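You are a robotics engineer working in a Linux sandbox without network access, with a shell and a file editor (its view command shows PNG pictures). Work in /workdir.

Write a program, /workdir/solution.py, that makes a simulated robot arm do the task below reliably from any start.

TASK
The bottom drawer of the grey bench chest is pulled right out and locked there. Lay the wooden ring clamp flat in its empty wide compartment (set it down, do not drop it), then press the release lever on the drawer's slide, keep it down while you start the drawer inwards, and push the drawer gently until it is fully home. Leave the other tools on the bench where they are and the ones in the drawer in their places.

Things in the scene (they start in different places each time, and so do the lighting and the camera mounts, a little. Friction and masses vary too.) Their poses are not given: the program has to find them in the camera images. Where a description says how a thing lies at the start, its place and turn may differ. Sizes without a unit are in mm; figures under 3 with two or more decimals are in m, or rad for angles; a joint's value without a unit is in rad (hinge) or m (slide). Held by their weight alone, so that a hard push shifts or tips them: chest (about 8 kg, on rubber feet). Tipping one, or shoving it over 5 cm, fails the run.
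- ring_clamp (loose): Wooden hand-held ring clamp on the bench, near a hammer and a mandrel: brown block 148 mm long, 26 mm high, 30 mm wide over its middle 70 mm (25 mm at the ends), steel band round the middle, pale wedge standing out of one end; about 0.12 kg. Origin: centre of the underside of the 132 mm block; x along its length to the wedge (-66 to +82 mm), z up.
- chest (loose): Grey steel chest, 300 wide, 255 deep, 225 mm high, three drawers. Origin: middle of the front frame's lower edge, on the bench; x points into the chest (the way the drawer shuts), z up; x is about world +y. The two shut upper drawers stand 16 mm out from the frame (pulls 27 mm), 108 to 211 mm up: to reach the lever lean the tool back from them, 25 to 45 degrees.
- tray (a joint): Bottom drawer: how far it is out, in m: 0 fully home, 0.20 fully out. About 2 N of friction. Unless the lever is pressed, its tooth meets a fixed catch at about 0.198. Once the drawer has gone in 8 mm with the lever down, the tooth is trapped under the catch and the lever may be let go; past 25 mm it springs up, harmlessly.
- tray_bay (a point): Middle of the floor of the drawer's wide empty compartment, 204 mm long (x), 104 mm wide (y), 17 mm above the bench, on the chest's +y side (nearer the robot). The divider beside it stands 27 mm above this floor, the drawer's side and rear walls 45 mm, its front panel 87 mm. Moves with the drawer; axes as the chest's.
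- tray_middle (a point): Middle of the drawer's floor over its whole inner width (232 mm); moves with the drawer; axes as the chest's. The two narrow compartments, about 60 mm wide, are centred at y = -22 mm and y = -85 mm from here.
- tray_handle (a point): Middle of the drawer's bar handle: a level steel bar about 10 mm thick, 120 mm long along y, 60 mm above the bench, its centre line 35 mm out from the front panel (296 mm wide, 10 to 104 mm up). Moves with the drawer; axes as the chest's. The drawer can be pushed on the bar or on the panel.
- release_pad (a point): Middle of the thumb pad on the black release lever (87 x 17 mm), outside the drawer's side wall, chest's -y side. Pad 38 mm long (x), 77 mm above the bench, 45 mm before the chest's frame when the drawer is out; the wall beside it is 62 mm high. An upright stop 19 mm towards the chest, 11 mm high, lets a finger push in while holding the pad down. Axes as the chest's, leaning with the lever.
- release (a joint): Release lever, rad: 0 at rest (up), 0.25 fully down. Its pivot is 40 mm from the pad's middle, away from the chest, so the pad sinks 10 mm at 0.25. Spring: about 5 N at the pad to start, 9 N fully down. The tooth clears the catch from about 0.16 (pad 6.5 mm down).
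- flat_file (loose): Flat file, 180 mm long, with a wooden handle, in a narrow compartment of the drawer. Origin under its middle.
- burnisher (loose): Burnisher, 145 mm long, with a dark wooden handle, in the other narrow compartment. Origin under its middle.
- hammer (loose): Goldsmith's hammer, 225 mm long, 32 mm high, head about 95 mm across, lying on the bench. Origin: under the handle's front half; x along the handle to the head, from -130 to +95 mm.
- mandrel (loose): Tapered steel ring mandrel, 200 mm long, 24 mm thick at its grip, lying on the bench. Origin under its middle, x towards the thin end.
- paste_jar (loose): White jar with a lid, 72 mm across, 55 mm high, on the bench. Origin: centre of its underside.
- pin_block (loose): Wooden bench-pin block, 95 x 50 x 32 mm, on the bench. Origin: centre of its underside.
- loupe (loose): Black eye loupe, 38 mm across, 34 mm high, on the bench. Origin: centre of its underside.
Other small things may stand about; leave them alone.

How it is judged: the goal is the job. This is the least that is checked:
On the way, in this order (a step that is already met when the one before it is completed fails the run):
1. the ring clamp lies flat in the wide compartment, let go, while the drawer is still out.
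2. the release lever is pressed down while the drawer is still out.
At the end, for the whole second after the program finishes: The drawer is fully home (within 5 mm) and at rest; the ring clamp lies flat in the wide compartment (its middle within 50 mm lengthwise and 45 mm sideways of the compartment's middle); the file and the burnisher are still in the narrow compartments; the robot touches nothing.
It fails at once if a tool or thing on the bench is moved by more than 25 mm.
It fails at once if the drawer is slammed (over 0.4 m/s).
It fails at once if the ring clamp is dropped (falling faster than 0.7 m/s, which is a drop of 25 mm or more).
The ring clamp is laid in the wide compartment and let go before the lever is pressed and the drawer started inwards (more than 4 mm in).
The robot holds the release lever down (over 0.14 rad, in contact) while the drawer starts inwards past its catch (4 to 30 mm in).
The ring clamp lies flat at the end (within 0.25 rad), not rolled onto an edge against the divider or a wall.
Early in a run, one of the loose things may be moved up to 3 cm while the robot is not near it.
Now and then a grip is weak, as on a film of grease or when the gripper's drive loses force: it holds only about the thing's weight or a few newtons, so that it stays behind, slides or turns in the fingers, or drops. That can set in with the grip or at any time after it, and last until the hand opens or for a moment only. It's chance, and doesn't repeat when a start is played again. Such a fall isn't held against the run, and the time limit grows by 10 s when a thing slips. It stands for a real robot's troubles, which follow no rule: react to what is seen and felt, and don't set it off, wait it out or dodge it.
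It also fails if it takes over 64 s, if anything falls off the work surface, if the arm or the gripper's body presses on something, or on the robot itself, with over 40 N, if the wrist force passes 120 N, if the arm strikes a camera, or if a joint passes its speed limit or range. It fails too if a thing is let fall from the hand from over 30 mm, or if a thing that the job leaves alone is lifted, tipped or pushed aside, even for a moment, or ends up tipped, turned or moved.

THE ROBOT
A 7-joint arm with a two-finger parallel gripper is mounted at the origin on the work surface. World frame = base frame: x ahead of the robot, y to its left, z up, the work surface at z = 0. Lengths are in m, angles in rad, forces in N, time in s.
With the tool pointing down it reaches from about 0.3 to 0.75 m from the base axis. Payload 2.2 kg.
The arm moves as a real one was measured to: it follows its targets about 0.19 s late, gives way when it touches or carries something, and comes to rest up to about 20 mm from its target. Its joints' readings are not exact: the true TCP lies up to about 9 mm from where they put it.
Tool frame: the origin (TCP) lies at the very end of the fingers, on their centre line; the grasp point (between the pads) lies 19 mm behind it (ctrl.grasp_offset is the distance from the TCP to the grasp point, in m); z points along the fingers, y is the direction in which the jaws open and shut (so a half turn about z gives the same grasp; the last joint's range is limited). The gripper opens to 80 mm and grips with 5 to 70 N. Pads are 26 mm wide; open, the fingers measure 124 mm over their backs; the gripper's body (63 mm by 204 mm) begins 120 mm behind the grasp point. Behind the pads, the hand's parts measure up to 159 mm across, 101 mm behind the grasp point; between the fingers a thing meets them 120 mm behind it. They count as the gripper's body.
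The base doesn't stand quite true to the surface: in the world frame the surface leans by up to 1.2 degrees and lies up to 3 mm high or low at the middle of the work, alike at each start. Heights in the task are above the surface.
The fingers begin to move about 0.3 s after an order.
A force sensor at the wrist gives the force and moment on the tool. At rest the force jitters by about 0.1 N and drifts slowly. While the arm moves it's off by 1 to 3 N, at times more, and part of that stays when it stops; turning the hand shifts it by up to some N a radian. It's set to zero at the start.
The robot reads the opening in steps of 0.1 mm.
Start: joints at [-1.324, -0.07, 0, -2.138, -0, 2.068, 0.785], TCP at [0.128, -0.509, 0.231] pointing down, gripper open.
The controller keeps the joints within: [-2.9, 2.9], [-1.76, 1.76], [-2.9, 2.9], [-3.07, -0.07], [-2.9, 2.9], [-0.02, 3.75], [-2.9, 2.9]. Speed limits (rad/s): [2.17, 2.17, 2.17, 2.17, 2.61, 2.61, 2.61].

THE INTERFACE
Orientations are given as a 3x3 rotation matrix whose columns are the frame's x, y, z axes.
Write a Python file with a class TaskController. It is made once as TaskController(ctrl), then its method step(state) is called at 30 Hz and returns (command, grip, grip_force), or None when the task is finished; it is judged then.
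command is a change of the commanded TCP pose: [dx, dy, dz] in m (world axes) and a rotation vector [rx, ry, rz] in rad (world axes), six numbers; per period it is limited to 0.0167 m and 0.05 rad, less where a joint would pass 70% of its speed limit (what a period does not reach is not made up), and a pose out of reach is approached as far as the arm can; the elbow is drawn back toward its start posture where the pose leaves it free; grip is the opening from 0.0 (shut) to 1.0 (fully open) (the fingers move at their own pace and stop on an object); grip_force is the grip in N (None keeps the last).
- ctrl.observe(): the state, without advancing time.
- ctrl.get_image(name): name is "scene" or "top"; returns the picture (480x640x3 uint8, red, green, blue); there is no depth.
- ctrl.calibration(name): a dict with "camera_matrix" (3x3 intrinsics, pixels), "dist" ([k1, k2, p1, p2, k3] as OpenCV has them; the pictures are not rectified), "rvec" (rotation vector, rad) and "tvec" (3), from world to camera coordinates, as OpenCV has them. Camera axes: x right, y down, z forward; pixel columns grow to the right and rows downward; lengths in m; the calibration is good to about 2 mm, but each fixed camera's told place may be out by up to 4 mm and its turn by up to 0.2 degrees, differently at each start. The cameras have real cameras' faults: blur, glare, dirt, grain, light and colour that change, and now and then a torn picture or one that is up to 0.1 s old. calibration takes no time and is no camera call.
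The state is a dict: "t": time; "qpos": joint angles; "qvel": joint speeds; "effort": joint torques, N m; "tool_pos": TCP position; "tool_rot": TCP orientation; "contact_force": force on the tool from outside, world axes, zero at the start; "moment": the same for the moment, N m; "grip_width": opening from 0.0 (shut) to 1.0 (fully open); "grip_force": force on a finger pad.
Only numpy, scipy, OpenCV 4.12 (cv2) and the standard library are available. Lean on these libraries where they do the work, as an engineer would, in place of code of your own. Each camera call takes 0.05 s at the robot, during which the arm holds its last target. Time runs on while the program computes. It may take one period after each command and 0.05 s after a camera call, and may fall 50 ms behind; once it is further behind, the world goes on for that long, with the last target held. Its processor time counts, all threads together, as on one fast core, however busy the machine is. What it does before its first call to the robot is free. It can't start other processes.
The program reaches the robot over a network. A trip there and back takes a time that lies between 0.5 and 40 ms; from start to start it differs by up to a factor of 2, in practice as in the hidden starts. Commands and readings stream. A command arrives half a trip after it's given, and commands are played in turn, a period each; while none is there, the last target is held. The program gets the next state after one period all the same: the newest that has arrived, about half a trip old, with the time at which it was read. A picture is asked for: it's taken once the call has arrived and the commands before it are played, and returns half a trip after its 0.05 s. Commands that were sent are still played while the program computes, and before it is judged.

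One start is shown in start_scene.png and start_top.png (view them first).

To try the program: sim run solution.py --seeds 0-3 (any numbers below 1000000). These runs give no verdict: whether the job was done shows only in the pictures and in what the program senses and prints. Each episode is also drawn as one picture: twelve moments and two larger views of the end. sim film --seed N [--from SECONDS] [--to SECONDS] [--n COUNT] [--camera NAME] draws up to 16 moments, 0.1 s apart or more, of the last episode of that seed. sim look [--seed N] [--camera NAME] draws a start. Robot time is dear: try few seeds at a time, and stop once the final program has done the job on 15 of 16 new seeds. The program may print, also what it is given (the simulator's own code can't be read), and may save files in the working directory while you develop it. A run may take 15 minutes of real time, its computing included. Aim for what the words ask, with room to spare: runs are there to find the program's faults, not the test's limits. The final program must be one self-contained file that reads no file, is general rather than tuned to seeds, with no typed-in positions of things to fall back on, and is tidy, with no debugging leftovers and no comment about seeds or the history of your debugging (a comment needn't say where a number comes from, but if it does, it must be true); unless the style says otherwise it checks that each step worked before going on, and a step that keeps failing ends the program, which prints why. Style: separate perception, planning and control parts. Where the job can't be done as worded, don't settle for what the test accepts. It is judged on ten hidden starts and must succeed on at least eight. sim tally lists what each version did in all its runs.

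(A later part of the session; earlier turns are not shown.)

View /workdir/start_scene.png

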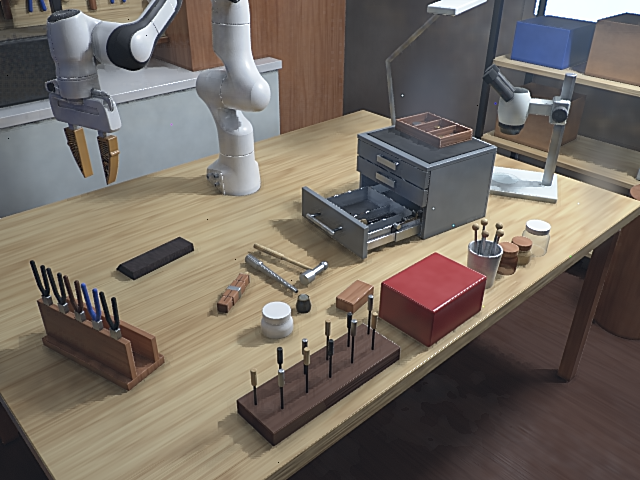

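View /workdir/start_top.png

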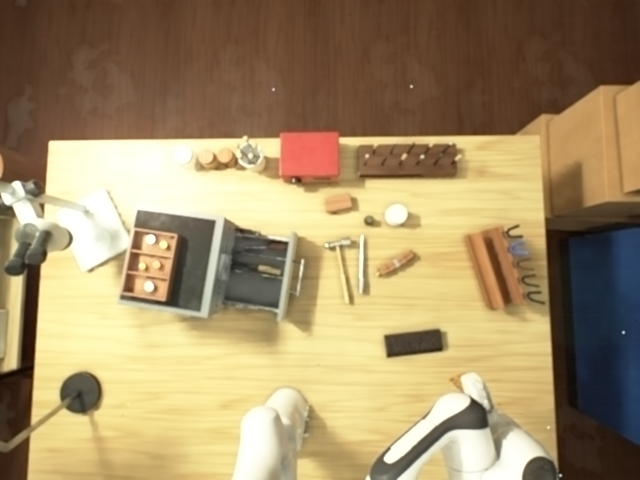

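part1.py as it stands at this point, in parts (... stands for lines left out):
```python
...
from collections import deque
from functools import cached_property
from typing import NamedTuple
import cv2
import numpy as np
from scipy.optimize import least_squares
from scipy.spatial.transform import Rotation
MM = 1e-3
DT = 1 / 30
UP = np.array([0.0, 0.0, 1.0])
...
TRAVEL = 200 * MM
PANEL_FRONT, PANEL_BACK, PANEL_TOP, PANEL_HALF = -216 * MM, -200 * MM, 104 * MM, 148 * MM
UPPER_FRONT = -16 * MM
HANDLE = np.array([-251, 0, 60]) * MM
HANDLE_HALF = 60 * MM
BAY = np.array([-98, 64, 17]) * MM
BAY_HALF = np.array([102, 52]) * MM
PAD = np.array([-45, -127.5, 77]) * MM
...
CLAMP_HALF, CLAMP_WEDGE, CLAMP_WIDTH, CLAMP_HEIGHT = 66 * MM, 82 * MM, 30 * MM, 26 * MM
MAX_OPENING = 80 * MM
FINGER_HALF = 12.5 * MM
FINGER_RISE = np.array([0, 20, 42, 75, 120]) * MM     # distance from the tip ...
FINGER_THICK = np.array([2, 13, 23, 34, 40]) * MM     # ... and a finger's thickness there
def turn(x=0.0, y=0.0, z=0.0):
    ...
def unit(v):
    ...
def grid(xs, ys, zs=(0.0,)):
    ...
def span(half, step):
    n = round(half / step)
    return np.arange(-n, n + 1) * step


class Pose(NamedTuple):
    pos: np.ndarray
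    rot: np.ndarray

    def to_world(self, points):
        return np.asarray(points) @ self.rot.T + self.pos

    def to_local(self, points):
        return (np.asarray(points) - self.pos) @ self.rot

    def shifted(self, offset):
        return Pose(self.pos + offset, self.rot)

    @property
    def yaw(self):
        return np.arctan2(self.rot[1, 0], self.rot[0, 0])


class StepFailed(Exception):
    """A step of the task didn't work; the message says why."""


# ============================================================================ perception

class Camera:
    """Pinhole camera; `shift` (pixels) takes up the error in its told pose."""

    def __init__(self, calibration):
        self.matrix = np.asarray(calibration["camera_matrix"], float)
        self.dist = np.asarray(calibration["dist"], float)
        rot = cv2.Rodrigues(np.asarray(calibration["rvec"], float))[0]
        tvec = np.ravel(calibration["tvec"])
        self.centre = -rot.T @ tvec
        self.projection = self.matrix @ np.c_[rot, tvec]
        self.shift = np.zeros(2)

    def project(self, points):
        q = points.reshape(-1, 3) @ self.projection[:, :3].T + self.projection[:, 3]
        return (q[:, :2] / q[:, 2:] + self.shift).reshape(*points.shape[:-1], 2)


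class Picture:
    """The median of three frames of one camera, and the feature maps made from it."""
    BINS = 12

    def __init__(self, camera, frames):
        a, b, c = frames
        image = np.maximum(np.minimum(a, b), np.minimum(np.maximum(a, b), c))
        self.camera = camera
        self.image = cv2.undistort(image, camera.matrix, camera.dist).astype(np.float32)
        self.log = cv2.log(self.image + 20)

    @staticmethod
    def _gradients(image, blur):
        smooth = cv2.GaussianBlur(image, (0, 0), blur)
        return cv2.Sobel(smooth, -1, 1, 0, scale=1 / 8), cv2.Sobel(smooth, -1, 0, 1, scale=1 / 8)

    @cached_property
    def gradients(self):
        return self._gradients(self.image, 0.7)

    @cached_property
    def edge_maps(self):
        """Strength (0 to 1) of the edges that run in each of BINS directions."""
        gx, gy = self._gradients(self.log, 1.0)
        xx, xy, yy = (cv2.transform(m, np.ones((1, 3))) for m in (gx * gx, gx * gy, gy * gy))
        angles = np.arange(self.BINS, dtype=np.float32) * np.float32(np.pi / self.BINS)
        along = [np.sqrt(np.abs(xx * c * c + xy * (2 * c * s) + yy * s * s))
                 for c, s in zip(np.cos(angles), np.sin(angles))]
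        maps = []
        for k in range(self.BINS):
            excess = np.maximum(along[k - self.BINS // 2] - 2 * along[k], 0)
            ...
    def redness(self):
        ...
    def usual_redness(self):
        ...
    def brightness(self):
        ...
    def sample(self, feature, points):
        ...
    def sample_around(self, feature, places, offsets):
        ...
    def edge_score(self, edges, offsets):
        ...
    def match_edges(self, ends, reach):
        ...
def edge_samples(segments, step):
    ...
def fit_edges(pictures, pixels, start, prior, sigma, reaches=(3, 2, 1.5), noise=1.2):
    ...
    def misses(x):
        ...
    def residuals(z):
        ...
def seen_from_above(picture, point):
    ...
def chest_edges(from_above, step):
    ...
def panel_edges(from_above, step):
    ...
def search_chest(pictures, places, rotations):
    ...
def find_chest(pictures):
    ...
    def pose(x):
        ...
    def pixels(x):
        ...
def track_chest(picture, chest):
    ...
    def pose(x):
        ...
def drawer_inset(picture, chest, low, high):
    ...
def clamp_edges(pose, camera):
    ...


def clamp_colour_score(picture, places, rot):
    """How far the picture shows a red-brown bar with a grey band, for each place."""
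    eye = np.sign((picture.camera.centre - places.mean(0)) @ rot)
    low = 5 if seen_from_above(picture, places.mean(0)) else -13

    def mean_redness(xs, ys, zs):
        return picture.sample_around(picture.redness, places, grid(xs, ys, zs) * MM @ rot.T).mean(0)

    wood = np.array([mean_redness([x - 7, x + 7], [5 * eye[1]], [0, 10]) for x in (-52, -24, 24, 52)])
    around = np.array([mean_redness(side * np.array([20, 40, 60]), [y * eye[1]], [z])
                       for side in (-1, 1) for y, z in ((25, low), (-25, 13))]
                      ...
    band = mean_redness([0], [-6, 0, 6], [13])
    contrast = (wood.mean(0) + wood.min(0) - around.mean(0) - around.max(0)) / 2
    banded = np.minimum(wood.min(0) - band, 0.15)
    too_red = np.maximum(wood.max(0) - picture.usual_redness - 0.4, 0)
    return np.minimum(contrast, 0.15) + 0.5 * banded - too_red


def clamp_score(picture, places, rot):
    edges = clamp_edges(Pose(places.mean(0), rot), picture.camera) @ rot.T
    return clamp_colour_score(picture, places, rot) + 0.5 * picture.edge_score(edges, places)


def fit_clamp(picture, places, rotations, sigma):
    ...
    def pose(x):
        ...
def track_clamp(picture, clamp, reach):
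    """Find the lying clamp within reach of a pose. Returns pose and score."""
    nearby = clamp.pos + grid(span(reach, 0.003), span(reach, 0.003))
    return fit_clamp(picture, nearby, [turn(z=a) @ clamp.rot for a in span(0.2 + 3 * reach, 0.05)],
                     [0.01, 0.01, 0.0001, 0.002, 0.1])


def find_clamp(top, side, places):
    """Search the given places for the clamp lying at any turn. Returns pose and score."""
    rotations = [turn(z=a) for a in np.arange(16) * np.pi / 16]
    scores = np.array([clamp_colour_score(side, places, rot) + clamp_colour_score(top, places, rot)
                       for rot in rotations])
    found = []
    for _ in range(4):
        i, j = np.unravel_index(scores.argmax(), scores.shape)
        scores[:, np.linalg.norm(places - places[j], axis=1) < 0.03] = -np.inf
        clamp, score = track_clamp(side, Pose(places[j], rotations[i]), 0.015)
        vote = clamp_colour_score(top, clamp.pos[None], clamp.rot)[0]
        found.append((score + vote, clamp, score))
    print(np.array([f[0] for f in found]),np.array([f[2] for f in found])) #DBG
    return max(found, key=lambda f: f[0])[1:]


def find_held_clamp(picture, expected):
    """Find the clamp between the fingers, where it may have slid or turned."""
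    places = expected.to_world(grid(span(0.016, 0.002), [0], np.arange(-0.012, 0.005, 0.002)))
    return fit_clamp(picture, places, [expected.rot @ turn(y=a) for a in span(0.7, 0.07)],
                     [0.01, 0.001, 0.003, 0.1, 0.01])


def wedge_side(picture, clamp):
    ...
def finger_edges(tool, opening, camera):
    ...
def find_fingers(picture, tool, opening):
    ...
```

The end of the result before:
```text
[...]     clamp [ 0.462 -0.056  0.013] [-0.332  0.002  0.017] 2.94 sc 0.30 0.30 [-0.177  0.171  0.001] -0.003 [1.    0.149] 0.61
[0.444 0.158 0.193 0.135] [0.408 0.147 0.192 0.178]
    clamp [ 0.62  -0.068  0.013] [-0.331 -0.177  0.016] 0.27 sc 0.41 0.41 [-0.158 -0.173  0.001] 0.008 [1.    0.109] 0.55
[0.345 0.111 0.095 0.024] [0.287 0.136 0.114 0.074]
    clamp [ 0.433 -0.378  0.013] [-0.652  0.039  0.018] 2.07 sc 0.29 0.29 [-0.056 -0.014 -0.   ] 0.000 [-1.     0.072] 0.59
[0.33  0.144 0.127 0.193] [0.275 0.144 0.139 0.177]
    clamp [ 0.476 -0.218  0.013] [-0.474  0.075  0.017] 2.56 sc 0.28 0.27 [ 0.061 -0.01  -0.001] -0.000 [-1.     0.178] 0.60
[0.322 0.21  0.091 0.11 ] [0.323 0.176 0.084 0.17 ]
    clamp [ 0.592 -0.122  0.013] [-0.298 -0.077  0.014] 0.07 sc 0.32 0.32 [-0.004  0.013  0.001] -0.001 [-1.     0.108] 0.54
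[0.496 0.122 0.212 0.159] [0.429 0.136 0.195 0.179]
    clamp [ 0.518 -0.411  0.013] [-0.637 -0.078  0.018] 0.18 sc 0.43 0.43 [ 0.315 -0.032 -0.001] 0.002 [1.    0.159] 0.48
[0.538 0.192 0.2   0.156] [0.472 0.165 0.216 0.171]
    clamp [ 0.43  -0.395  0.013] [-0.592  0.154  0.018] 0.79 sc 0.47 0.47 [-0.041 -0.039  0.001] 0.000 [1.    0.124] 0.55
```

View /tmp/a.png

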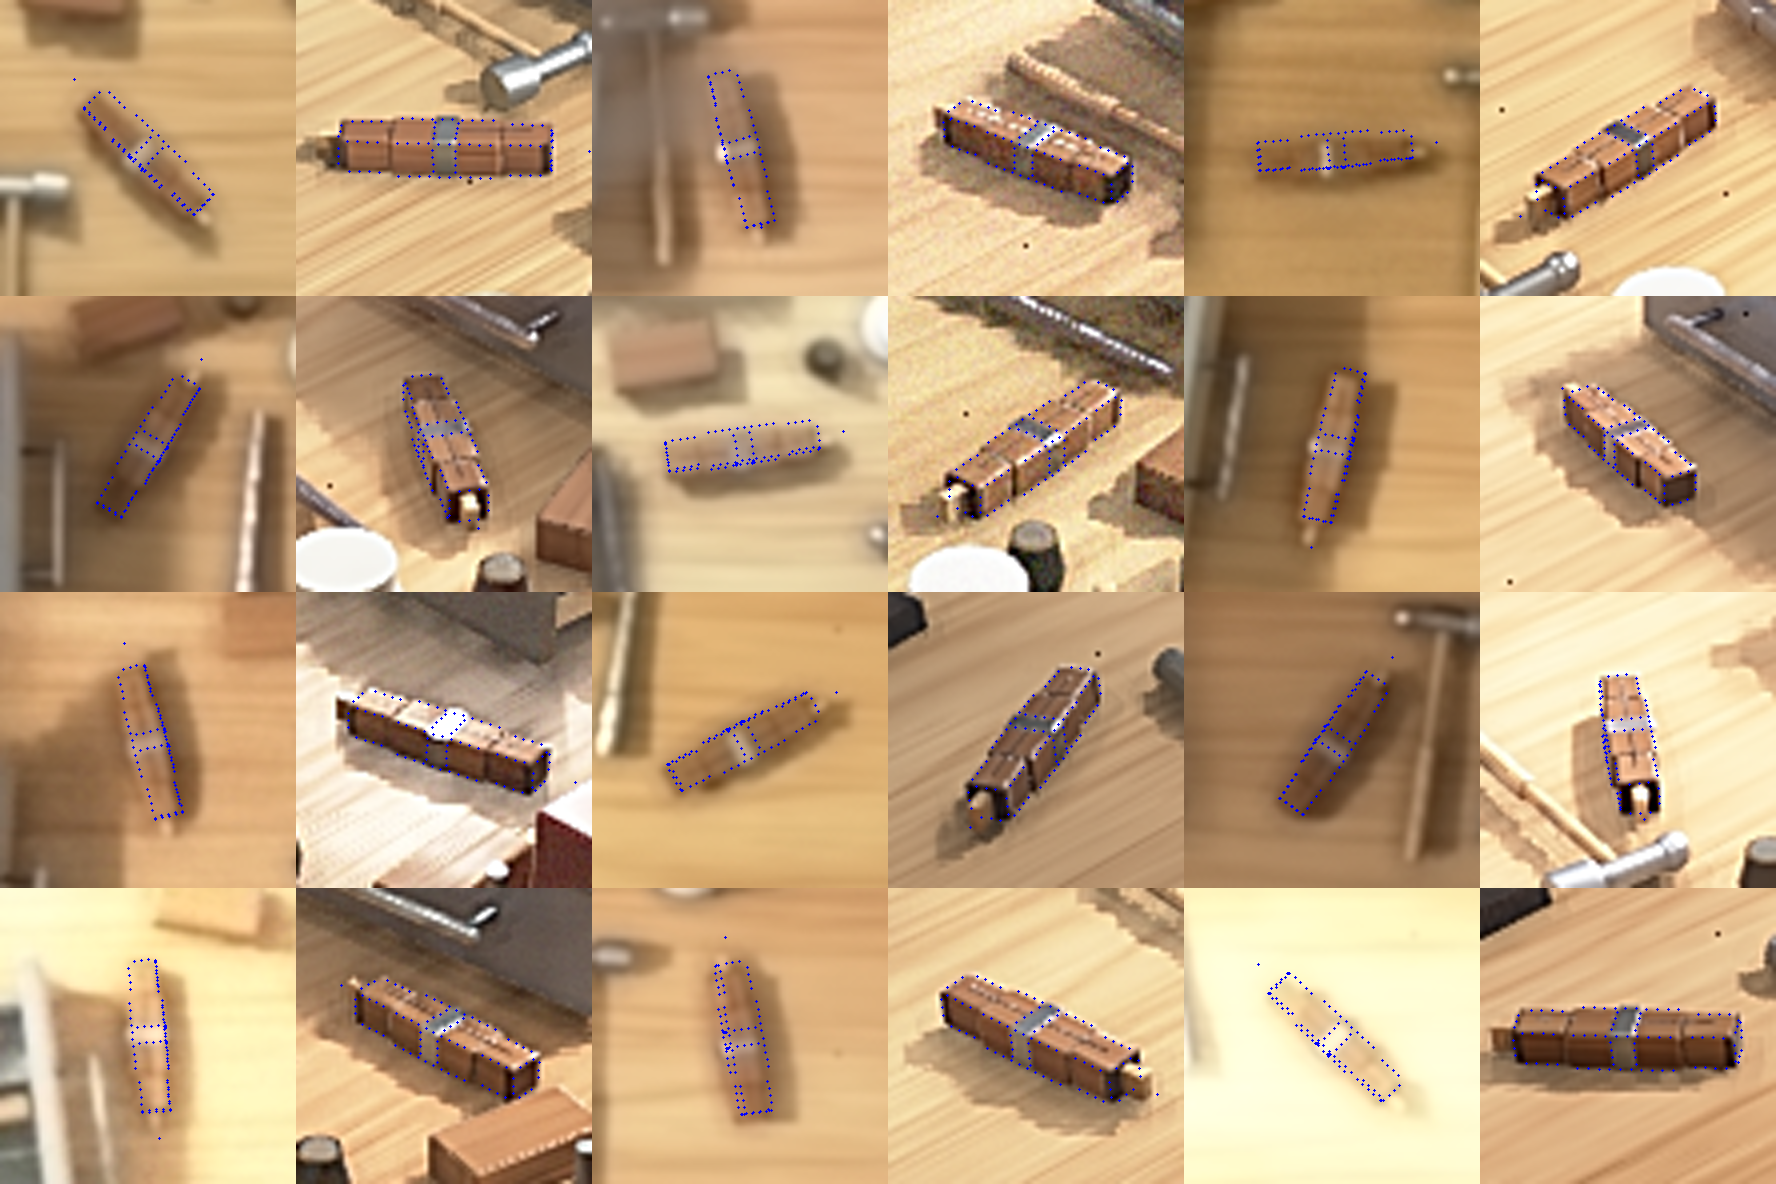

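```bash
cd /workdir; python3 - <<'E'
s=open('part1.py').read()
a=s.index('    def mean_redness');b=s.index('def clamp_score')
s=s[:a]+'''    def mean(feature, xs, ys, zs):
        return picture.sample_around(feature, places, grid(xs, ys, zs) * MM @ rot.T).mean(0)

    red, warm = picture.redness, picture.warmth
    wood = np.array([mean(red, [x - 7, x + 7], [5 * eye[1]], [0, 10]) for x in (-52, -24, 24, 52)])
    around = np.array([mean(red, side * np.array([20, 40, 60]), [y * eye[1]], [z])
                       for side in (-1, 1) for y, z in ((25, low), (-25, 13))]
                      + [mean(red, [x * eye[0]], [-8, 8], [z]) for x, z in ((80, low), (-80, 13))])
    contrast = (wood.mean(0) + wood.min(0) - around.mean(0) - around.max(0)) / 2
    before, band, after = (mean(warm, [x], [-6, 0, 6], [13]) for x in (-22, 0, 22))
    banded = np.clip(np.minimum(before, after) - band, -0.1, 0.35)
    too_red = np.maximum(wood.max(0) - picture.usual_redness - 0.28, 0)
    return np.minimum(contrast, 0.15) + 0.3 * banded - too_red


'''+s[b:]
s=s.replace('''    @cached_property
    def usual_red''','''    @cached_property
    def warmth(self):
        return cv2.GaussianBlur(self.log[..., 0] - self.log[..., 2], (0, 0), 0.8)

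    @cached_property
    def usual_red''')
open('part1.py','w').write(s)
E
OMP_NUM_THREADS=1 OPENBLAS_NUM_THREADS=1 python3 t1.py | head -24
cat > part2.py <<'E'

class HandEye:
    """Estimate of where the fingers really are, less where the joint readings put them."""

    def __init__(self):
        self.offset = np.zeros(3)
        self.cov = np.diag([5 * MM, 5 * MM, 4 * MM]) ** 2

    def moved_far(self):
        self.cov = self.cov + np.eye(3) * (2 * MM) ** 2

    def correct(self, axes, misses, sigma):
        """The fingers were found `misses` further along `axes` than the estimate had them."""
        axes = np.atleast_2d(axes)
        gain = self.cov @ axes.T @ np.linalg.inv(axes @ self.cov @ axes.T + sigma ** 2 * np.eye(len(axes)))
        self.offset = self.offset + gain @ np.atleast_1d(misses)
        self.cov = self.cov - gain @ axes @ self.cov


# ============================================================================== planning

DOWN = np.diag([1.0, -1.0, -1.0])
CARRY_HEIGHT = 145 * MM
LOOKOUT = np.array([0.26, -0.24, 0.20])     # a place where the arm hides nothing from the cameras
TIP_GAP = 4 * MM                            # fingertips above the clamp's underside
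LEAN = 0.70                                 # of the tool, back from the upper drawers
PRESS_OPENING = 11 * MM                     # two tips side by side cover more of the pad

# Solid parts of the open chest as boxes: handle, panel, walls, dividers, upper drawers, pulls.
CHEST_BOXES = MM * np.array([
    [(-257, -61, 54), (-216, 61, 66)], [(-216, -148, 0), (-200, 148, 104)],
    [(-200, 116, 0), (4, 130, 62)], [(-200, -137, 0), (4, -116, 80)], [(4, -150, 0), (255, 150, 225)],
    [(-200, 9, 0), (4, 12, 44)], [(-200, -55, 0), (4, -52, 44)],
    [(-16, -150, 108), (4, 150, 225)], [(-27, -48, 108), (-16, 48, 211)]])


class Grasp(NamedTuple):
    tool: Pose
    opening: float
    clearance: float


def hand_points(opening):
    """Points on the outside of the fingers and of the gripper's body, in the tool frame."""
    rise = np.arange(0, 0.121, 0.006)
    back = opening / 2 + np.interp(rise, FINGER_RISE, FINGER_THICK)
    fingers = [np.c_[np.full_like(rise, x), side * back, -rise]
               for x in (-FINGER_HALF, 0, FINGER_HALF) for side in (-1, 1)]
    return np.vstack([*fingers, grid([-0.032, 0.032], span(0.102, 0.034), [-0.139, -0.2])])


def chest_clearance(chest, points):
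    local = chest.to_local(points)[:, None]
    outside = np.maximum(CHEST_BOXES[:, 0] - local, local - CHEST_BOXES[:, 1])
    return (np.linalg.norm(np.maximum(outside, 0), axis=2) + np.minimum(outside.max(2), 0)).min()


def tip_drop(rot, opening):
    """How far the lowest corner of the fingertips is below the TCP."""
    return abs(rot[2, 0]) * FINGER_HALF + abs(rot[2, 1]) * opening / 2


def plan_grasp(clamp, chest):
    """Grip across the clamp's middle; shift, narrow or tilt the grip if the chest is in the way."""
    yaw = (clamp.yaw + 0.35) % np.pi - 0.35       # the half turn that suits the last joint
    options = []
    for shift in (0, -0.01, 0.01, -0.02, 0.02):
        for opening in (0.056, 0.050, 0.044):
            for roll in (0, -0.1, 0.1, -0.2, 0.2, -0.3, 0.3):
                rot = turn(z=yaw) @ turn(x=roll) @ DOWN
                depth = CLAMP_HEIGHT / 2 - max(TIP_GAP, MM + tip_drop(rot, opening))
                tool = Pose(clamp.to_world([shift, 0, 0]) + depth * rot[:, 2], rot)
                clearance = chest_clearance(chest, tool.to_world(hand_points(opening)))
                cost = 3 * max(0.009 - clearance, 0) + 0.6 * abs(shift) + 0.04 * abs(roll) - opening
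                options.append((cost, Grasp(tool, opening, clearance)))
    return min(options, key=lambda option: option[0])[1]


def over_bay(chest, x, z):
    """Tool pose that holds the clamp lengthwise over the wide compartment."""
    return Pose(chest.to_world([x, BAY[1] - 2 * MM, z]), chest.rot @ DOWN)


def plan_entry(held, wedge):
    """Chest x of the tool that centres the clamp between the panel and the upper drawers.

    `held` is the clamp's pose in the tool frame, `wedge` the end its wedge is at (+1 or -1)."""
    middle = held.to_world([wedge * (CLAMP_WEDGE - CLAMP_HALF) / 2, 0, 0])
    return (PANEL_BACK + UPPER_FRONT) / 2 - middle[0]


def hang_below_tip(held):
    """How far the held clamp's lowest point is below the TCP."""
    return held.to_world(grid([-CLAMP_HALF, CLAMP_HALF], [0], [-CLAMP_HEIGHT / 2]))[:, 2].max()


def in_bay(clamp, chest):
    """Whether the clamp lies with both its ends inside the wide compartment."""
    ends = chest.to_local(clamp.to_world(grid([-CLAMP_HALF, CLAMP_HALF], [0]))) - BAY
    return bool(np.all(np.abs(ends[:, :2]) < BAY_HALF - [0, 6 * MM]) and ends[:, 2].max() < CLAMP_HEIGHT)


def leaning(chest, corner):
    """Tool pose, leaning back from the chest, with the tips' lower corner at a chest point."""
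    rot = chest.rot @ turn(y=-LEAN) @ DOWN
    return Pose(chest.to_world(corner) + FINGER_HALF * rot[:, 0], rot)


# =============================================================================== control

def rotation_between(a, b):
    return Rotation.from_matrix(b @ a.T).as_rotvec()


def blend(a, b, share):
    return Pose(a.pos + share * (b.pos - a.pos), turn(*share * rotation_between(a.rot, b.rot)) @ a.rot)


class Arm:
    """Moves the tool. Its moves are generators that yield one command a period.

    `goal`, `sent` and `expected` are in the frame of the joint readings; the poses that moves
    take and that `tool` gives are true ones, corrected by the hand-eye offset."""
    DELAY, LAG = 4, 0.13        # the arm follows this many periods late, with this time constant
    TRIM_RATE = 2.5
    TURN_SPEED = 1.25

    def __init__(self, state):
        self.hand_eye = HandEye()
        self.forces = deque(maxlen=6)
        self.places = deque(maxlen=5)
        self.sense(state)
        self.goal = self.sent = self.expected = self.reading
        self.goals = deque([self.goal], maxlen=self.DELAY)
        self.trim = np.zeros(6)
        self.opening, self.grip_force = MAX_OPENING, 30.0
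        self.holding = False

    def sense(self, state):
        self.reading = Pose(np.array(state["tool_pos"]), np.array(state["tool_rot"]))
        self.width = state["grip_width"] * MAX_OPENING
        self.forces.append(np.array(state["contact_force"]))
        self.places.append(self.reading.pos)

    @property
    def tool(self):
        return self.reading.shifted(self.hand_eye.offset)

    @property
    def target(self):
        return self.goal.shifted(self.hand_eye.offset)

    @property
    def force(self):
        return np.mean(list(self.forces)[-2:], 0)

    @property
    def still(self):
        return np.linalg.norm(self.places[-1] - self.places[0]) < 0.6 * MM

    def tare(self):
        return np.mean(self.forces, 0)

    def tick(self, pushing=()):
        """One period: trim out the arm's steady error, except in the directions it pushes in."""
        if self.holding and self.width < CLAMP_WIDTH - 12 * MM:
            self.holding = False
            raise StepFailed("the clamp slipped out of the fingers")
        self.goals.append(self.goal)
        before, self.expected = self.expected, blend(self.expected, self.goals[0], DT / self.LAG)
        velocity = (self.expected.pos - before.pos) / DT
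        speed = np.linalg.norm(velocity)
        if speed < 0.15 and np.linalg.norm(rotation_between(before.rot, self.expected.rot)) < 0.2 * DT:
            error = self.expected.pos - self.reading.pos
            for direction in list(pushing) or ([velocity / speed] if speed > 0.04 else []):
                error = error - direction * (error @ direction)
            error = np.r_[error.clip(-0.008, 0.008), rotation_between(self.reading.rot, self.expected.rot) / 2]
            self.trim = (self.trim + self.TRIM_RATE * DT * error).clip(*np.outer([-1, 1], 3 * [0.025] + 3 * [0.07]))
        move = self.goal.pos + self.trim[:3] - self.sent.pos
        spin = rotation_between(self.sent.rot, turn(*self.trim[3:]) @ self.goal.rot)
        move *= min(1, 0.016 / max(np.linalg.norm(move), 1e-9))
        spin *= min(1, 0.048 / max(np.linalg.norm(spin), 1e-9))
        self.sent = Pose(self.sent.pos + move, turn(*spin) @ self.sent.rot)
        yield np.r_[move, spin]

    def wait(self, seconds, pushing=()):
        for _ in range(round(seconds / DT)):
            yield from self.tick(pushing)

    def relax(self):
        """Take the place the tool is at as the goal, which ends any pushing."""
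        self.goal = self.expected = Pose(self.reading.pos, self.goal.rot)
        self.goals = deque([self.goal], maxlen=self.DELAY)

    def move(self, pose, speed=0.35, guard=None):
        """Move straight, at most at `speed`; fail on meeting a force above `guard`."""
        start, end, tare = self.goal, pose.shifted(-self.hand_eye.offset), self.tare()
        distance = np.linalg.norm(end.pos - start.pos)
        angle = np.linalg.norm(rotation_between(start.rot, end.rot))
        seconds = max(1.5 * distance / speed, 1.5 * angle / self.TURN_SPEED, np.sqrt(6 * distance / 1.2), DT)
        for u in np.linspace(0, 1, int(np.ceil(seconds / DT)) + 1)[1:]:
            self.goal = blend(start, end, u * u * (3 - 2 * u))
            yield from self.tick()
            if guard and np.linalg.norm(self.force - tare) > guard:
                self.relax()
                raise StepFailed("the hand met something on its way")

    def rise(self, height, speed=0.25):
        """Go straight up to a height, if below it."""
        if self.target.pos[2] < height:
            yield from self.move(self.target.shifted(UP * (height - self.target.pos[2])), speed)

    def settle(self, tolerance=2 * MM, timeout=1.2):
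        for _ in range(round(timeout / DT)):
            yield from self.tick()
            if self.still and np.linalg.norm(self.goal.pos - self.reading.pos) < tolerance:
                return

    def push(self, direction, distance, speed, limit, tare=None):
        """Advance until the tool has gone `distance` (False) or meets `limit` newtons (True)."""
        start, tare = self.reading.pos, self.tare() if tare is None else tare
        while (self.reading.pos - start) @ direction < distance:
            if (tare - self.force) @ direction > limit:
                return True
            if (self.goal.pos - self.reading.pos) @ direction > 0.06:
                raise StepFailed("the arm doesn't follow its target")
            self.goal = self.goal.shifted(direction * speed * DT)
            yield from self.tick([direction])
        return False

    def bear_down(self, force, tare, seconds, direction=None, distance=0.0):
        """Keep pressing down with `force`; if a level direction is given, slide that far."""
        start = self.reading.pos
        for _ in range(round(seconds / DT)):
            velocity = UP * np.clip(2.2 * MM * ((self.force - tare)[2] - force), -0.03, 0.03)
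            if direction is not None:
                if (self.reading.pos - start) @ direction >= distance or (tare - self.force) @ direction > 14:
                    lead = (self.goal.pos - self.reading.pos) @ direction
                    self.goal = self.goal.shifted(-0.6 * lead * direction)
                    return
                velocity = velocity + 0.02 * direction
            self.goal = self.goal.shifted(velocity * DT)
            yield from self.tick([UP] if direction is None else [UP, direction])

    def grip(self, opening, force=30.0):
        """Order an opening and wait for the fingers to come to rest."""
        self.opening, self.grip_force = opening, force
        widths = deque(maxlen=4)
        for n in range(round(2.0 / DT)):
            yield from self.tick()
            widths.append(self.width)
            if n * DT > 0.55 and max(widths) - min(widths) < 0.3 * MM:
                return


# ================================================================================== task

class TaskController:
    CLAMP_SEEN = 0.2        # least score at which a fit is taken to be the clamp

    def __init__(self, ctrl):
        self.ctrl = ctrl
        self.cameras = {name: Camera(ctrl.calibration(name)) for name in ("top", "scene")}
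        self.arm = self.chest = self.clamp = self.held = None
        self.inset = self.time = 0.0
        self.commands = self.run()

    def step(self, state):
        self.time = state["t"]
        if self.arm is None:
            self.arm = Arm(state)
        self.arm.sense(state)
        command = next(self.commands, None)
        if command is None:
            return None
        return command, self.arm.opening / MAX_OPENING, self.arm.grip_force

    def say(self, text):
        print(f"{self.time:5.1f} s  {text}")

    def run(self):
        try:
            yield from self.attempt("finding the chest and the clamp", self.survey, 3)
            yield from self.attempt("stowing the clamp", self.stow_clamp, 4)
            yield from self.attempt("shutting the drawer", self.shut_drawer, 4)
            self.say("done")
        except StepFailed as failure:
            self.say(f"giving up: {failure}")
        yield from self.arm.wait(0.3)

    def attempt(self, name, step, tries):
        for _ in range(tries):
            try:
                return (yield from step())
            except StepFailed as failure:
                self.say(f"{name}: {failure}")
                self.arm.relax()
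        raise StepFailed(f"{name} failed {tries} times")

    # ---- looking

    def look(self, name="scene"):
        return Picture(self.cameras[name], [self.ctrl.get_image(name) for _ in range(3)])

    def look_at_hand(self):
        """Come to rest, take a side picture and correct the hand-eye offset from it."""
        yield from self.arm.settle(12 * MM)
        picture = self.look()
        self.arm.hand_eye.moved_far()
        seen = find_fingers(picture, self.arm.tool, self.arm.width)
        if seen:
            self.arm.hand_eye.correct(*seen, 1.5 * MM)
        else:
            self.say("fingers not made out; keeping the last hand-eye offset")
        return picture

    def survey(self):
        yield from self.arm.tick()
        top, side = self.look("top"), self.look()
        self.chest = self.chest or find_chest([top, side])
        if self.chest is None:
            raise StepFailed("the chest isn't seen")
        self.locate_clamp(top, side, drawer_too=False)

    def locate_clamp(self, top, side, drawer_too):
        found = [find_clamp_on_bench(top, side, self.chest, around_drawer=drawer_too)]
        if drawer_too:
            found.append(find_clamp_in_drawer(top, side, self.chest))
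        clamp, score = max(found, key=lambda f: f[1])
        if score < self.CLAMP_SEEN:
            raise StepFailed("the clamp isn't seen")
        self.clamp = clamp

    # ---- the clamp

    def stow_clamp(self):
        arm = self.arm
        if not arm.holding:
            if self.clamp is None:
                yield from self.find_clamp_again()
                if in_bay(self.clamp, self.chest) and plan_grasp(self.clamp, self.chest).clearance < 3 * MM:
                    self.say("the clamp lies in the compartment, too near a wall to grip again")
                    return
            yield from self.pick_clamp()
        yield from self.place_clamp()

    def find_clamp_again(self):
        arm = self.arm
        yield from arm.rise(CARRY_HEIGHT, 0.15)
        arm.opening = 56 * MM
        yield from arm.move(Pose(LOOKOUT, turn(z=0.8) @ DOWN))
        yield from arm.settle(20 * MM)
        top, side = self.look("top"), self.look()
        self.chest = track_chest(side, self.chest)
        self.locate_clamp(top, side, drawer_too=True)

    def pick_clamp(self):
        arm, clamp, self.clamp = self.arm, self.clamp, None
        on_bench = self.chest.to_local(clamp.pos)[2] < BAY[2] + 8 * MM
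        grasp = plan_grasp(clamp, self.chest)
        arm.opening = grasp.opening
        yield from arm.move(Pose(np.r_[grasp.tool.pos[:2], CARRY_HEIGHT - 15 * MM], grasp.tool.rot))
        if on_bench:
            yield from arm.move(grasp.tool.shifted(UP * 75 * MM), 0.15)
        picture = yield from self.look_at_hand()
        if on_bench:
            clamp, score = track_clamp(picture, clamp, 36 * MM)
            if score < self.CLAMP_SEEN:
                raise StepFailed("the clamp is no longer where it was")
            self.chest = track_chest(picture, self.chest)
            grasp = plan_grasp(clamp, self.chest)
            arm.opening = grasp.opening
        if grasp.clearance < 0:
            raise StepFailed("there is no room for the fingers beside the clamp")
        if np.linalg.norm(grasp.tool.pos[:2] - arm.target.pos[:2]) > 12 * MM:
            yield from arm.move(Pose(np.r_[grasp.tool.pos[:2], arm.target.pos[2]], grasp.tool.rot), 0.1)
        yield from arm.move(grasp.tool.shifted(UP * 34 * MM), 0.12, guard=8)
        yield from arm.settle()

        # Feel for the surface the clamp lies on, then grip from just above it.
        underside = clamp.pos[2] - CLAMP_HEIGHT / 2
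        supported = on_bench or in_bay(clamp, self.chest)
        reach = arm.tool.pos[2] - grasp.tool.pos[2] + (20 * MM if supported else -3 * MM)
        if (yield from arm.push(-UP, reach, 0.035, 3.0)):
            miss = underside + tip_drop(arm.tool.rot, arm.width) - arm.tool.pos[2]
            if miss < -11 * MM:
                raise StepFailed("the fingers landed on something beside the clamp")
            if supported:
                arm.hand_eye.correct(UP, miss, 1.0 * MM)
        elif supported:
            raise StepFailed("no surface was felt beside the clamp")
        arm.relax()
        yield from arm.move(grasp.tool)
        yield from arm.settle(2 * MM, 0.7)
        yield from arm.grip(0.0)
        if abs(arm.width - CLAMP_WIDTH + 2 * MM) > 6 * MM:
            width = arm.width
            yield from arm.grip(grasp.opening)
            raise StepFailed(f"the fingers shut to {width / MM:.0f} mm, not on the clamp")
        arm.holding = True
        middle = arm.tool.to_local(clamp.pos)
        self.held = Pose(np.array([middle[0], 0, middle[2]]), DOWN)
        self.say(f"gripped the clamp, {arm.width / MM:.1f} mm across")
        yield from arm.move(arm.target.shifted(UP * 25 * MM), 0.07)

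    def place_clamp(self):
        arm = self.arm
        yield from arm.rise(CARRY_HEIGHT)
        yield from arm.move(over_bay(self.chest, PANEL_BACK + 55 * MM, CARRY_HEIGHT), 0.3)
        picture = yield from self.look_at_hand()
        self.chest = track_chest(picture, self.chest)
        tool = arm.tool
        clamp, score = find_held_clamp(picture, Pose(tool.to_world(self.held.pos), tool.rot @ DOWN))
        held, wedge = self.held, 0.0
        if score > 0.1:
            held, wedge = Pose(tool.to_local(clamp.pos), tool.rot.T @ clamp.rot), wedge_side(picture, clamp)
        entry, landing = plan_entry(held, wedge), BAY[2] + hang_below_tip(held)
        yield from arm.move(over_bay(self.chest, entry, CARRY_HEIGHT - 10 * MM), 0.12, guard=6)
        yield from arm.settle(3 * MM, 0.6)
        yield from arm.move(over_bay(self.chest, entry, landing + 55 * MM), 0.08, guard=5)
        yield from arm.move(over_bay(self.chest, entry + 6 * MM, landing + 20 * MM), 0.08, guard=5)
        yield from arm.settle(3 * MM, 0.5)

        tare = arm.tare()
        if not (yield from arm.push(-UP, 45 * MM, 0.025, 3.0, tare)):
            raise StepFailed("the compartment's floor wasn't felt")
        floor = BAY[2] + hang_below_tip(self.held)
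        if self.chest.to_local(arm.tool.pos)[2] > floor + 5 * MM:
            # The clamp has slid or turned: hold it lightly and press until it lies flat.
            arm.grip_force = 6.0
            yield from arm.bear_down(8.0, tare, 2.0)
            arm.grip_force = 30.0
        height = self.chest.to_local(arm.tool.pos)[2] - floor
        if height > 16 * MM:
            raise StepFailed(f"the clamp stopped {height / MM:.0f} mm above the floor")
        arm.relax()
        yield from arm.tick()
        arm.holding = False
        laid = Pose(np.r_[arm.tool.to_world(held.pos)[:2], self.chest.to_world(BAY)[2] + CLAMP_HEIGHT / 2],
                    self.chest.rot)
        yield from arm.grip(CLAMP_WIDTH + 14 * MM)
        yield from arm.move(arm.target.shifted(UP * 30 * MM), 0.08)
        yield from arm.move(over_bay(self.chest, entry - 10 * MM, CARRY_HEIGHT), 0.2)
        yield from arm.settle(20 * MM)
        if not clamp_shows_at(self.look(), laid):
            yield from self.find_clamp_again()
            if not in_bay(self.clamp, self.chest):
                raise StepFailed("the clamp isn't in the compartment")
        self.say(f"laid the clamp in the compartment ({height / MM:+.1f} mm from the expected height)")

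    # ---- the drawer

    def shut_drawer(self):
        self.arm.opening = PRESS_OPENING
        yield from self.arm.rise(CARRY_HEIGHT)
        if self.inset < 10 * MM:
            yield from self.release_catch()
        yield from self.push_home()

    def release_catch(self):
        """Press the lever down and, holding it there, slide the drawer past its catch."""
        arm = self.arm
        spot = PAD + [self.inset, 0, 0]
        yield from arm.move(leaning(self.chest, spot + [-12 * MM, 0, 50 * MM]), 0.3)
        self.chest = track_chest((yield from self.look_at_hand()), self.chest)
        yield from arm.move(leaning(self.chest, spot + UP * 14 * MM), 0.1, guard=6)
        yield from arm.settle(1.5 * MM)
        tare = arm.tare()
        if not (yield from arm.push(-UP, 24 * MM, 0.025, 2.5, tare)):
            raise StepFailed("the lever wasn't felt")
        touched = arm.tool.pos[2]
        yield from arm.bear_down(14.0, tare, 1.3)
        sunk = touched - arm.tool.pos[2]
        if sunk < 6.5 * MM:
            raise StepFailed(f"the lever sank only {sunk / MM:.1f} mm")
        yield from arm.bear_down(14.0, tare, 3.0, self.chest.rot[:, 0], 17 * MM - self.inset)
        yield from arm.bear_down(14.0, tare, 0.3)
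        self.inset = drawer_inset(self.look(), self.chest, -5 * MM, 45 * MM) or 0.0
        if self.inset < 10 * MM:
            raise StepFailed(f"the drawer went in only {self.inset / MM:.0f} mm")
        self.say(f"lever pressed {sunk / MM:.1f} mm down, drawer started {self.inset / MM:.1f} mm in")
        arm.relax()
        yield from arm.move(arm.target.shifted(UP * 50 * MM - self.chest.rot[:, 0] * 25 * MM), 0.15)

    def push_home(self):
        """Push on the panel, beside the handle, until the drawer stops."""
        arm, chest, inward = self.arm, self.chest, self.chest.rot[:, 0]
        nose = 2 * FINGER_HALF * np.cos(LEAN)       # the corner that pushes is this far ahead
        spot = np.array([PANEL_FRONT - nose, -100 * MM, 68 * MM])
        start = spot + [self.inset - 18 * MM, 0, 0]
        yield from arm.move(leaning(chest, start + [-8 * MM, 0, 62 * MM]), 0.3)
        yield from arm.move(leaning(chest, start), 0.15, guard=8)
        yield from arm.settle(3 * MM, 0.6)

        def pushed_in():
            return (arm.tool.pos - leaning(chest, spot).pos) @ inward

        tare = arm.tare()
        for until, speed in ((self.inset + 5 * MM, 0.04), (TRAVEL - 40 * MM, 0.08), (TRAVEL + 20 * MM, 0.03)):
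            if (yield from arm.push(inward, until - pushed_in(), speed, 11.0, tare)):
                break
        felt = pushed_in()
        arm.relax()
        yield from arm.move(arm.target.shifted(-inward * 20 * MM), 0.1)
        yield from arm.move(arm.target.shifted(UP * 80 * MM - inward * 90 * MM), 0.25)
        yield from arm.settle(20 * MM)
        seen = drawer_inset(self.look(), chest, felt - 20 * MM, min(felt + 20 * MM, TRAVEL + 5 * MM))
        self.inset = felt if seen is None else seen
        if self.inset < TRAVEL - (8 if seen is None else 4) * MM:
            raise StepFailed(f"the drawer stopped {(TRAVEL - self.inset) / MM:.0f} mm short")
        self.say(f"drawer home: {felt / MM:.1f} mm in by touch"
                 + ("" if seen is None else f", {seen / MM:.1f} mm by sight"))
E
python3 - <<'E'
s=open('/workdir/part1.py').read()
a=s.index('def find_clamp(');b=s.index('def find_held_clamp')
s=s[:a]+'''def find_clamp(main, other, places):
    """Search places for the clamp lying at any turn; the second picture only gets a vote.

    Returns the pose and its score in the main picture."""
    rotations = [turn(z=a) for a in np.arange(16) * np.pi / 16]
    scores = np.array([sum(clamp_colour_score(p, places, rot) for p in (main, other) if p)
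                       for rot in rotations])
    found = []
    for _ in range(5):
        i, j = np.unravel_index(scores.argmax(), scores.shape)
        scores[:, np.linalg.norm(places - places[j], axis=1) < 0.025] = -np.inf
        clamp, score = track_clamp(main, Pose(places[j], rotations[i]), 0.012)
        vote = clamp_colour_score(other, clamp.pos[None], clamp.rot)[0] if other else 0
        found.append((score + vote, clamp, score))
    return max(found, key=lambda f: f[0])[1:]


def find_clamp_on_bench(top, side, chest, around_drawer):
    """Search the bench within reach in front of the drawer, and beside it if asked."""
    places = grid(np.arange(0.26, 0.76, 0.006), np.arange(-0.58, 0.30, 0.006), [CLAMP_HEIGHT / 2])
    x, y, _ = chest.to_local(places).T
    return find_clamp(side, top, places[(x < PANEL_FRONT) | (around_drawer & (np.abs(y) > 0.14) & (x < 0))])


def find_clamp_in_drawer(top, side, chest):
    """Search the drawer from above; the side view tells if the clamp lies up on the dividers."""
    places = grid(np.arange(-0.19, -0.02, 0.005), span(0.125, 0.005), [BAY[2] + CLAMP_HEIGHT / 2])
    clamp, score = find_clamp(top, None, chest.to_world(places))
    ray = top.camera.centre - clamp.pos
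    raised = clamp.pos + np.arange(0, 0.07, 0.002)[:, None] * ray / ray[2]
    propped, side_score = fit_clamp(side, raised, [clamp.rot @ turn(y=a) for a in span(0.5, 0.07)],
                                    [0.004, 0.003, 0.005, 0.1, 0.03])
    return (propped if side_score > 0.22 else clamp), max(score, side_score)


def clamp_shows_at(picture, clamp):
    """Whether the clamp's inner end, which the panel doesn't hide, shows in the grey drawer."""
    end = grid(np.arange(30, 61, 6), [0], [12]) * MM
    beside = end + [0, 38 * MM, 0]
    wood, steel = picture.sample(picture.warmth, clamp.to_world(np.array([end, beside]))).mean(1)
    return wood - steel > 0.2


'''+s[b:]
open('/workdir/part1.py','w').write(s)
E
cat > devtail.py <<'E'


import pickle as _pk, time as _tm
_Base=TaskController
class TaskController(_Base):
    def __init__(s,ctrl):
        super().__init__(ctrl);s.L=[];s.S=[];s.M=[];s.name='/workdir/logs/r%d.pkl'%(_tm.time()*1000%1e9);print(s.name)
    def say(s,t): s.M.append((s.time,t));super().say(t)
    def look(s,name='scene'):
        fr=[s.ctrl.get_image(name) for _ in range(3)];p=Picture(s.cameras[name],fr)
        s.S.append(dict(t=s.time,name=name,img=p.image.astype(np.uint8),shift=s.cameras[name].shift.copy(),tool=tuple(s.arm.tool),w=s.arm.width,off=s.arm.hand_eye.offset.copy(),chest=s.chest and tuple(s.chest),held=s.held and tuple(s.held)))
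        return p
    def step(s,st):
        r=super().step(st);a=s.arm
        s.L.append((st['t'],a.reading.pos,a.reading.rot,a.goal.pos,a.goal.rot,a.trim.copy(),st['contact_force'],a.width,a.hand_eye.offset.copy(),st['qpos'],st['grip_force']))
        if r is None or (st['t']>62 and not hasattr(s,'saved')):
            s.saved=1;_pk.dump(dict(L=s.L,S=s.S,M=s.M,chest=s.chest and tuple(s.chest),cal={n:s.ctrl.calibration(n) for n in('top','scene')}),open(s.name,'wb'))
        return r
E
mkdir -p logs; cat part1.py part2.py > solution.py; cat solution.py devtail.py > dev.py; sim run dev.py --seeds 0-1
```

```text
[0.538 0.251 0.538 0.156] [0.445 0.171 0.445 0.174]
    clamp [ 0.509 -0.217  0.013] [-0.42   0.026  0.019] 0.78 sc 0.45 0.45 [ 0.025 -0.036  0.   ] -0.002 [1.    0.172] 0.70
[0.453 0.137 0.145 0.108] [0.407 0.144 0.138 0.127]
    clamp [ 0.483 -0.169  0.013] [-0.376  0.01   0.016] 0.24 sc 0.41 0.40 [-0.09  -0.142  0.001] 0.011 [-0.772  0.157] 0.57
[0.476 0.067 0.09  0.093] [0.424 0.129 0.153 0.152]
    clamp [ 0.489 -0.269  0.013] [-0.459  0.031  0.017] 1.67 sc 0.42 0.42 [ 0.015  0.056 -0.   ] 0.005 [-1.     0.135] 0.59
[0.339 0.147 0.166 0.236] [0.285 0.136 0.228 0.227]
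    clamp [ 0.583 -0.179  0.013] [-0.326 -0.059  0.015] 2.62 sc 0.29 0.29 [ 0.007 -0.248 -0.   ] -0.000 [-1.     0.115] 0.60
[0.405 0.18  0.13  0.139] [0.352 0.185 0.167 0.18 ]
    clamp [ 0.612 -0.225  0.013] [-0.392 -0.113  0.016] 1.71 sc 0.35 0.35 [-0.063  0.321  0.001] 0.001 [-1.     0.126] 0.58
[0.374 0.12  0.176 0.119] [0.348 0.123 0.174 0.145]
    clamp [ 0.462 -0.056  0.013] [-0.332  0.002  0.017] 2.93 sc 0.35 0.35 [ 0.029 -0.032  0.001] 0.000 [1.    0.148] 0.66
[0.451 0.207 0.154 0.155] [0.383 0.18  0.117 0.158]
    clamp [ 0.62  -0.068  0.013] [-0.332 -0.177  0.016] 0.28 sc 0.38 0.41 [ 0.353 -2.715  0.001] 0.079 [1.    0.106] 0.80
[0.415 0.159 0.1   0.102] [0.338 0.164 0.143 0.102]
    clamp [ 0.433 -0.378  0.013] [-0.652  0.039  0.018] 2.07 sc 0.34 0.34 [ 0.012  0.025 -0.   ] -0.001 [-1.     0.071] 0.81
[0.41  0.183 0.172 0.154] [0.341 0.132 0.147 0.097]
    clamp [ 0.476 -0.218  0.013] [-0.474  0.074  0.017] 2.56 sc 0.34 0.34 [-0.062  0.081 -0.001] -0.000 [-1.     0.179] 0.57
[0.406 0.212 0.114 0.135] [0.353 0.152 0.147 0.177]
    clamp [ 0.592 -0.122  0.013] [-0.298 -0.077  0.014] 0.07 sc 0.35 0.35 [-0.004  0.013  0.001] -0.001 [-1.     0.108] 0.56
[0.532 0.13  0.198 0.16 ] [0.459 0.134 0.18  0.179]
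    clamp [ 0.518 -0.411  0.013] [-0.637 -0.078  0.018] 0.18 sc 0.46 0.46 [ 0.315 -0.032 -0.001] 0.002 [1.    0.159] 0.60
[0.611 0.473 0.198 0.124] [0.502 0.435 0.221 0.117]
    clamp [ 0.43  -0.395  0.013] [-0.592  0.154  0.018] 0.79 sc 0.50 0.50 [-0.041 -0.039  0.001] 0.000 [1.    0.124] 0.57
seed 0: ran (48.38 s, 0.44 s of it while the program computed)
  peaks (forces smoothed over 0.04 s; joint_speed as a share of its limit): {'wrist_N': 11.79, 'joint_speed': 0.51}
  printed:
    /workdir/logs/r217874715.pkl
      9.2 s  gripped the clamp, 27.9 mm across
     22.1 s  laid the clamp in the compartment (+6.1 mm from the expected height)
     29.1 s  shutting the drawer: the lever sank only 6.0 mm
     34.9 s  shutting the drawer: the lever sank only 5.6 mm
     40.8 s  shutting the drawer: the lever sank only 6.0 mm
     46.7 s  shutting the drawer: the lever sank only 5.7 mm
     46.7 s  giving up: shutting the drawer failed 4 times
seed 1: ran (47.98 s, 0.72 s of it while the program computed)
  peaks (forces smoothed over 0.04 s; joint_speed as a share of its limit): {'wrist_N': 13.45, 'joint_speed': 0.5}
  printed:
    /workdir/logs/r217874747.pkl
     10.3 s  gripped the clamp, 27.9 mm across
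     22.6 s  laid the clamp in the compartment (+12.6 mm from the expected height)
     29.6 s  shutting the drawer: the lever sank only 5.7 mm
     35.5 s  shutting the drawer: the lever sank only 5.7 mm
     40.3 s  shutting the drawer: the lever wasn't felt
     46.4 s  shutting the drawer: the lever sank only 5.8 mm
     46.4 s  giving up: shutting the drawer failed 4 times
seed 0 drawn, picture: /workdir/pics/film_15_0.png
seed 1 drawn, picture: /workdir/pics/film_15_1.png
2 run
```

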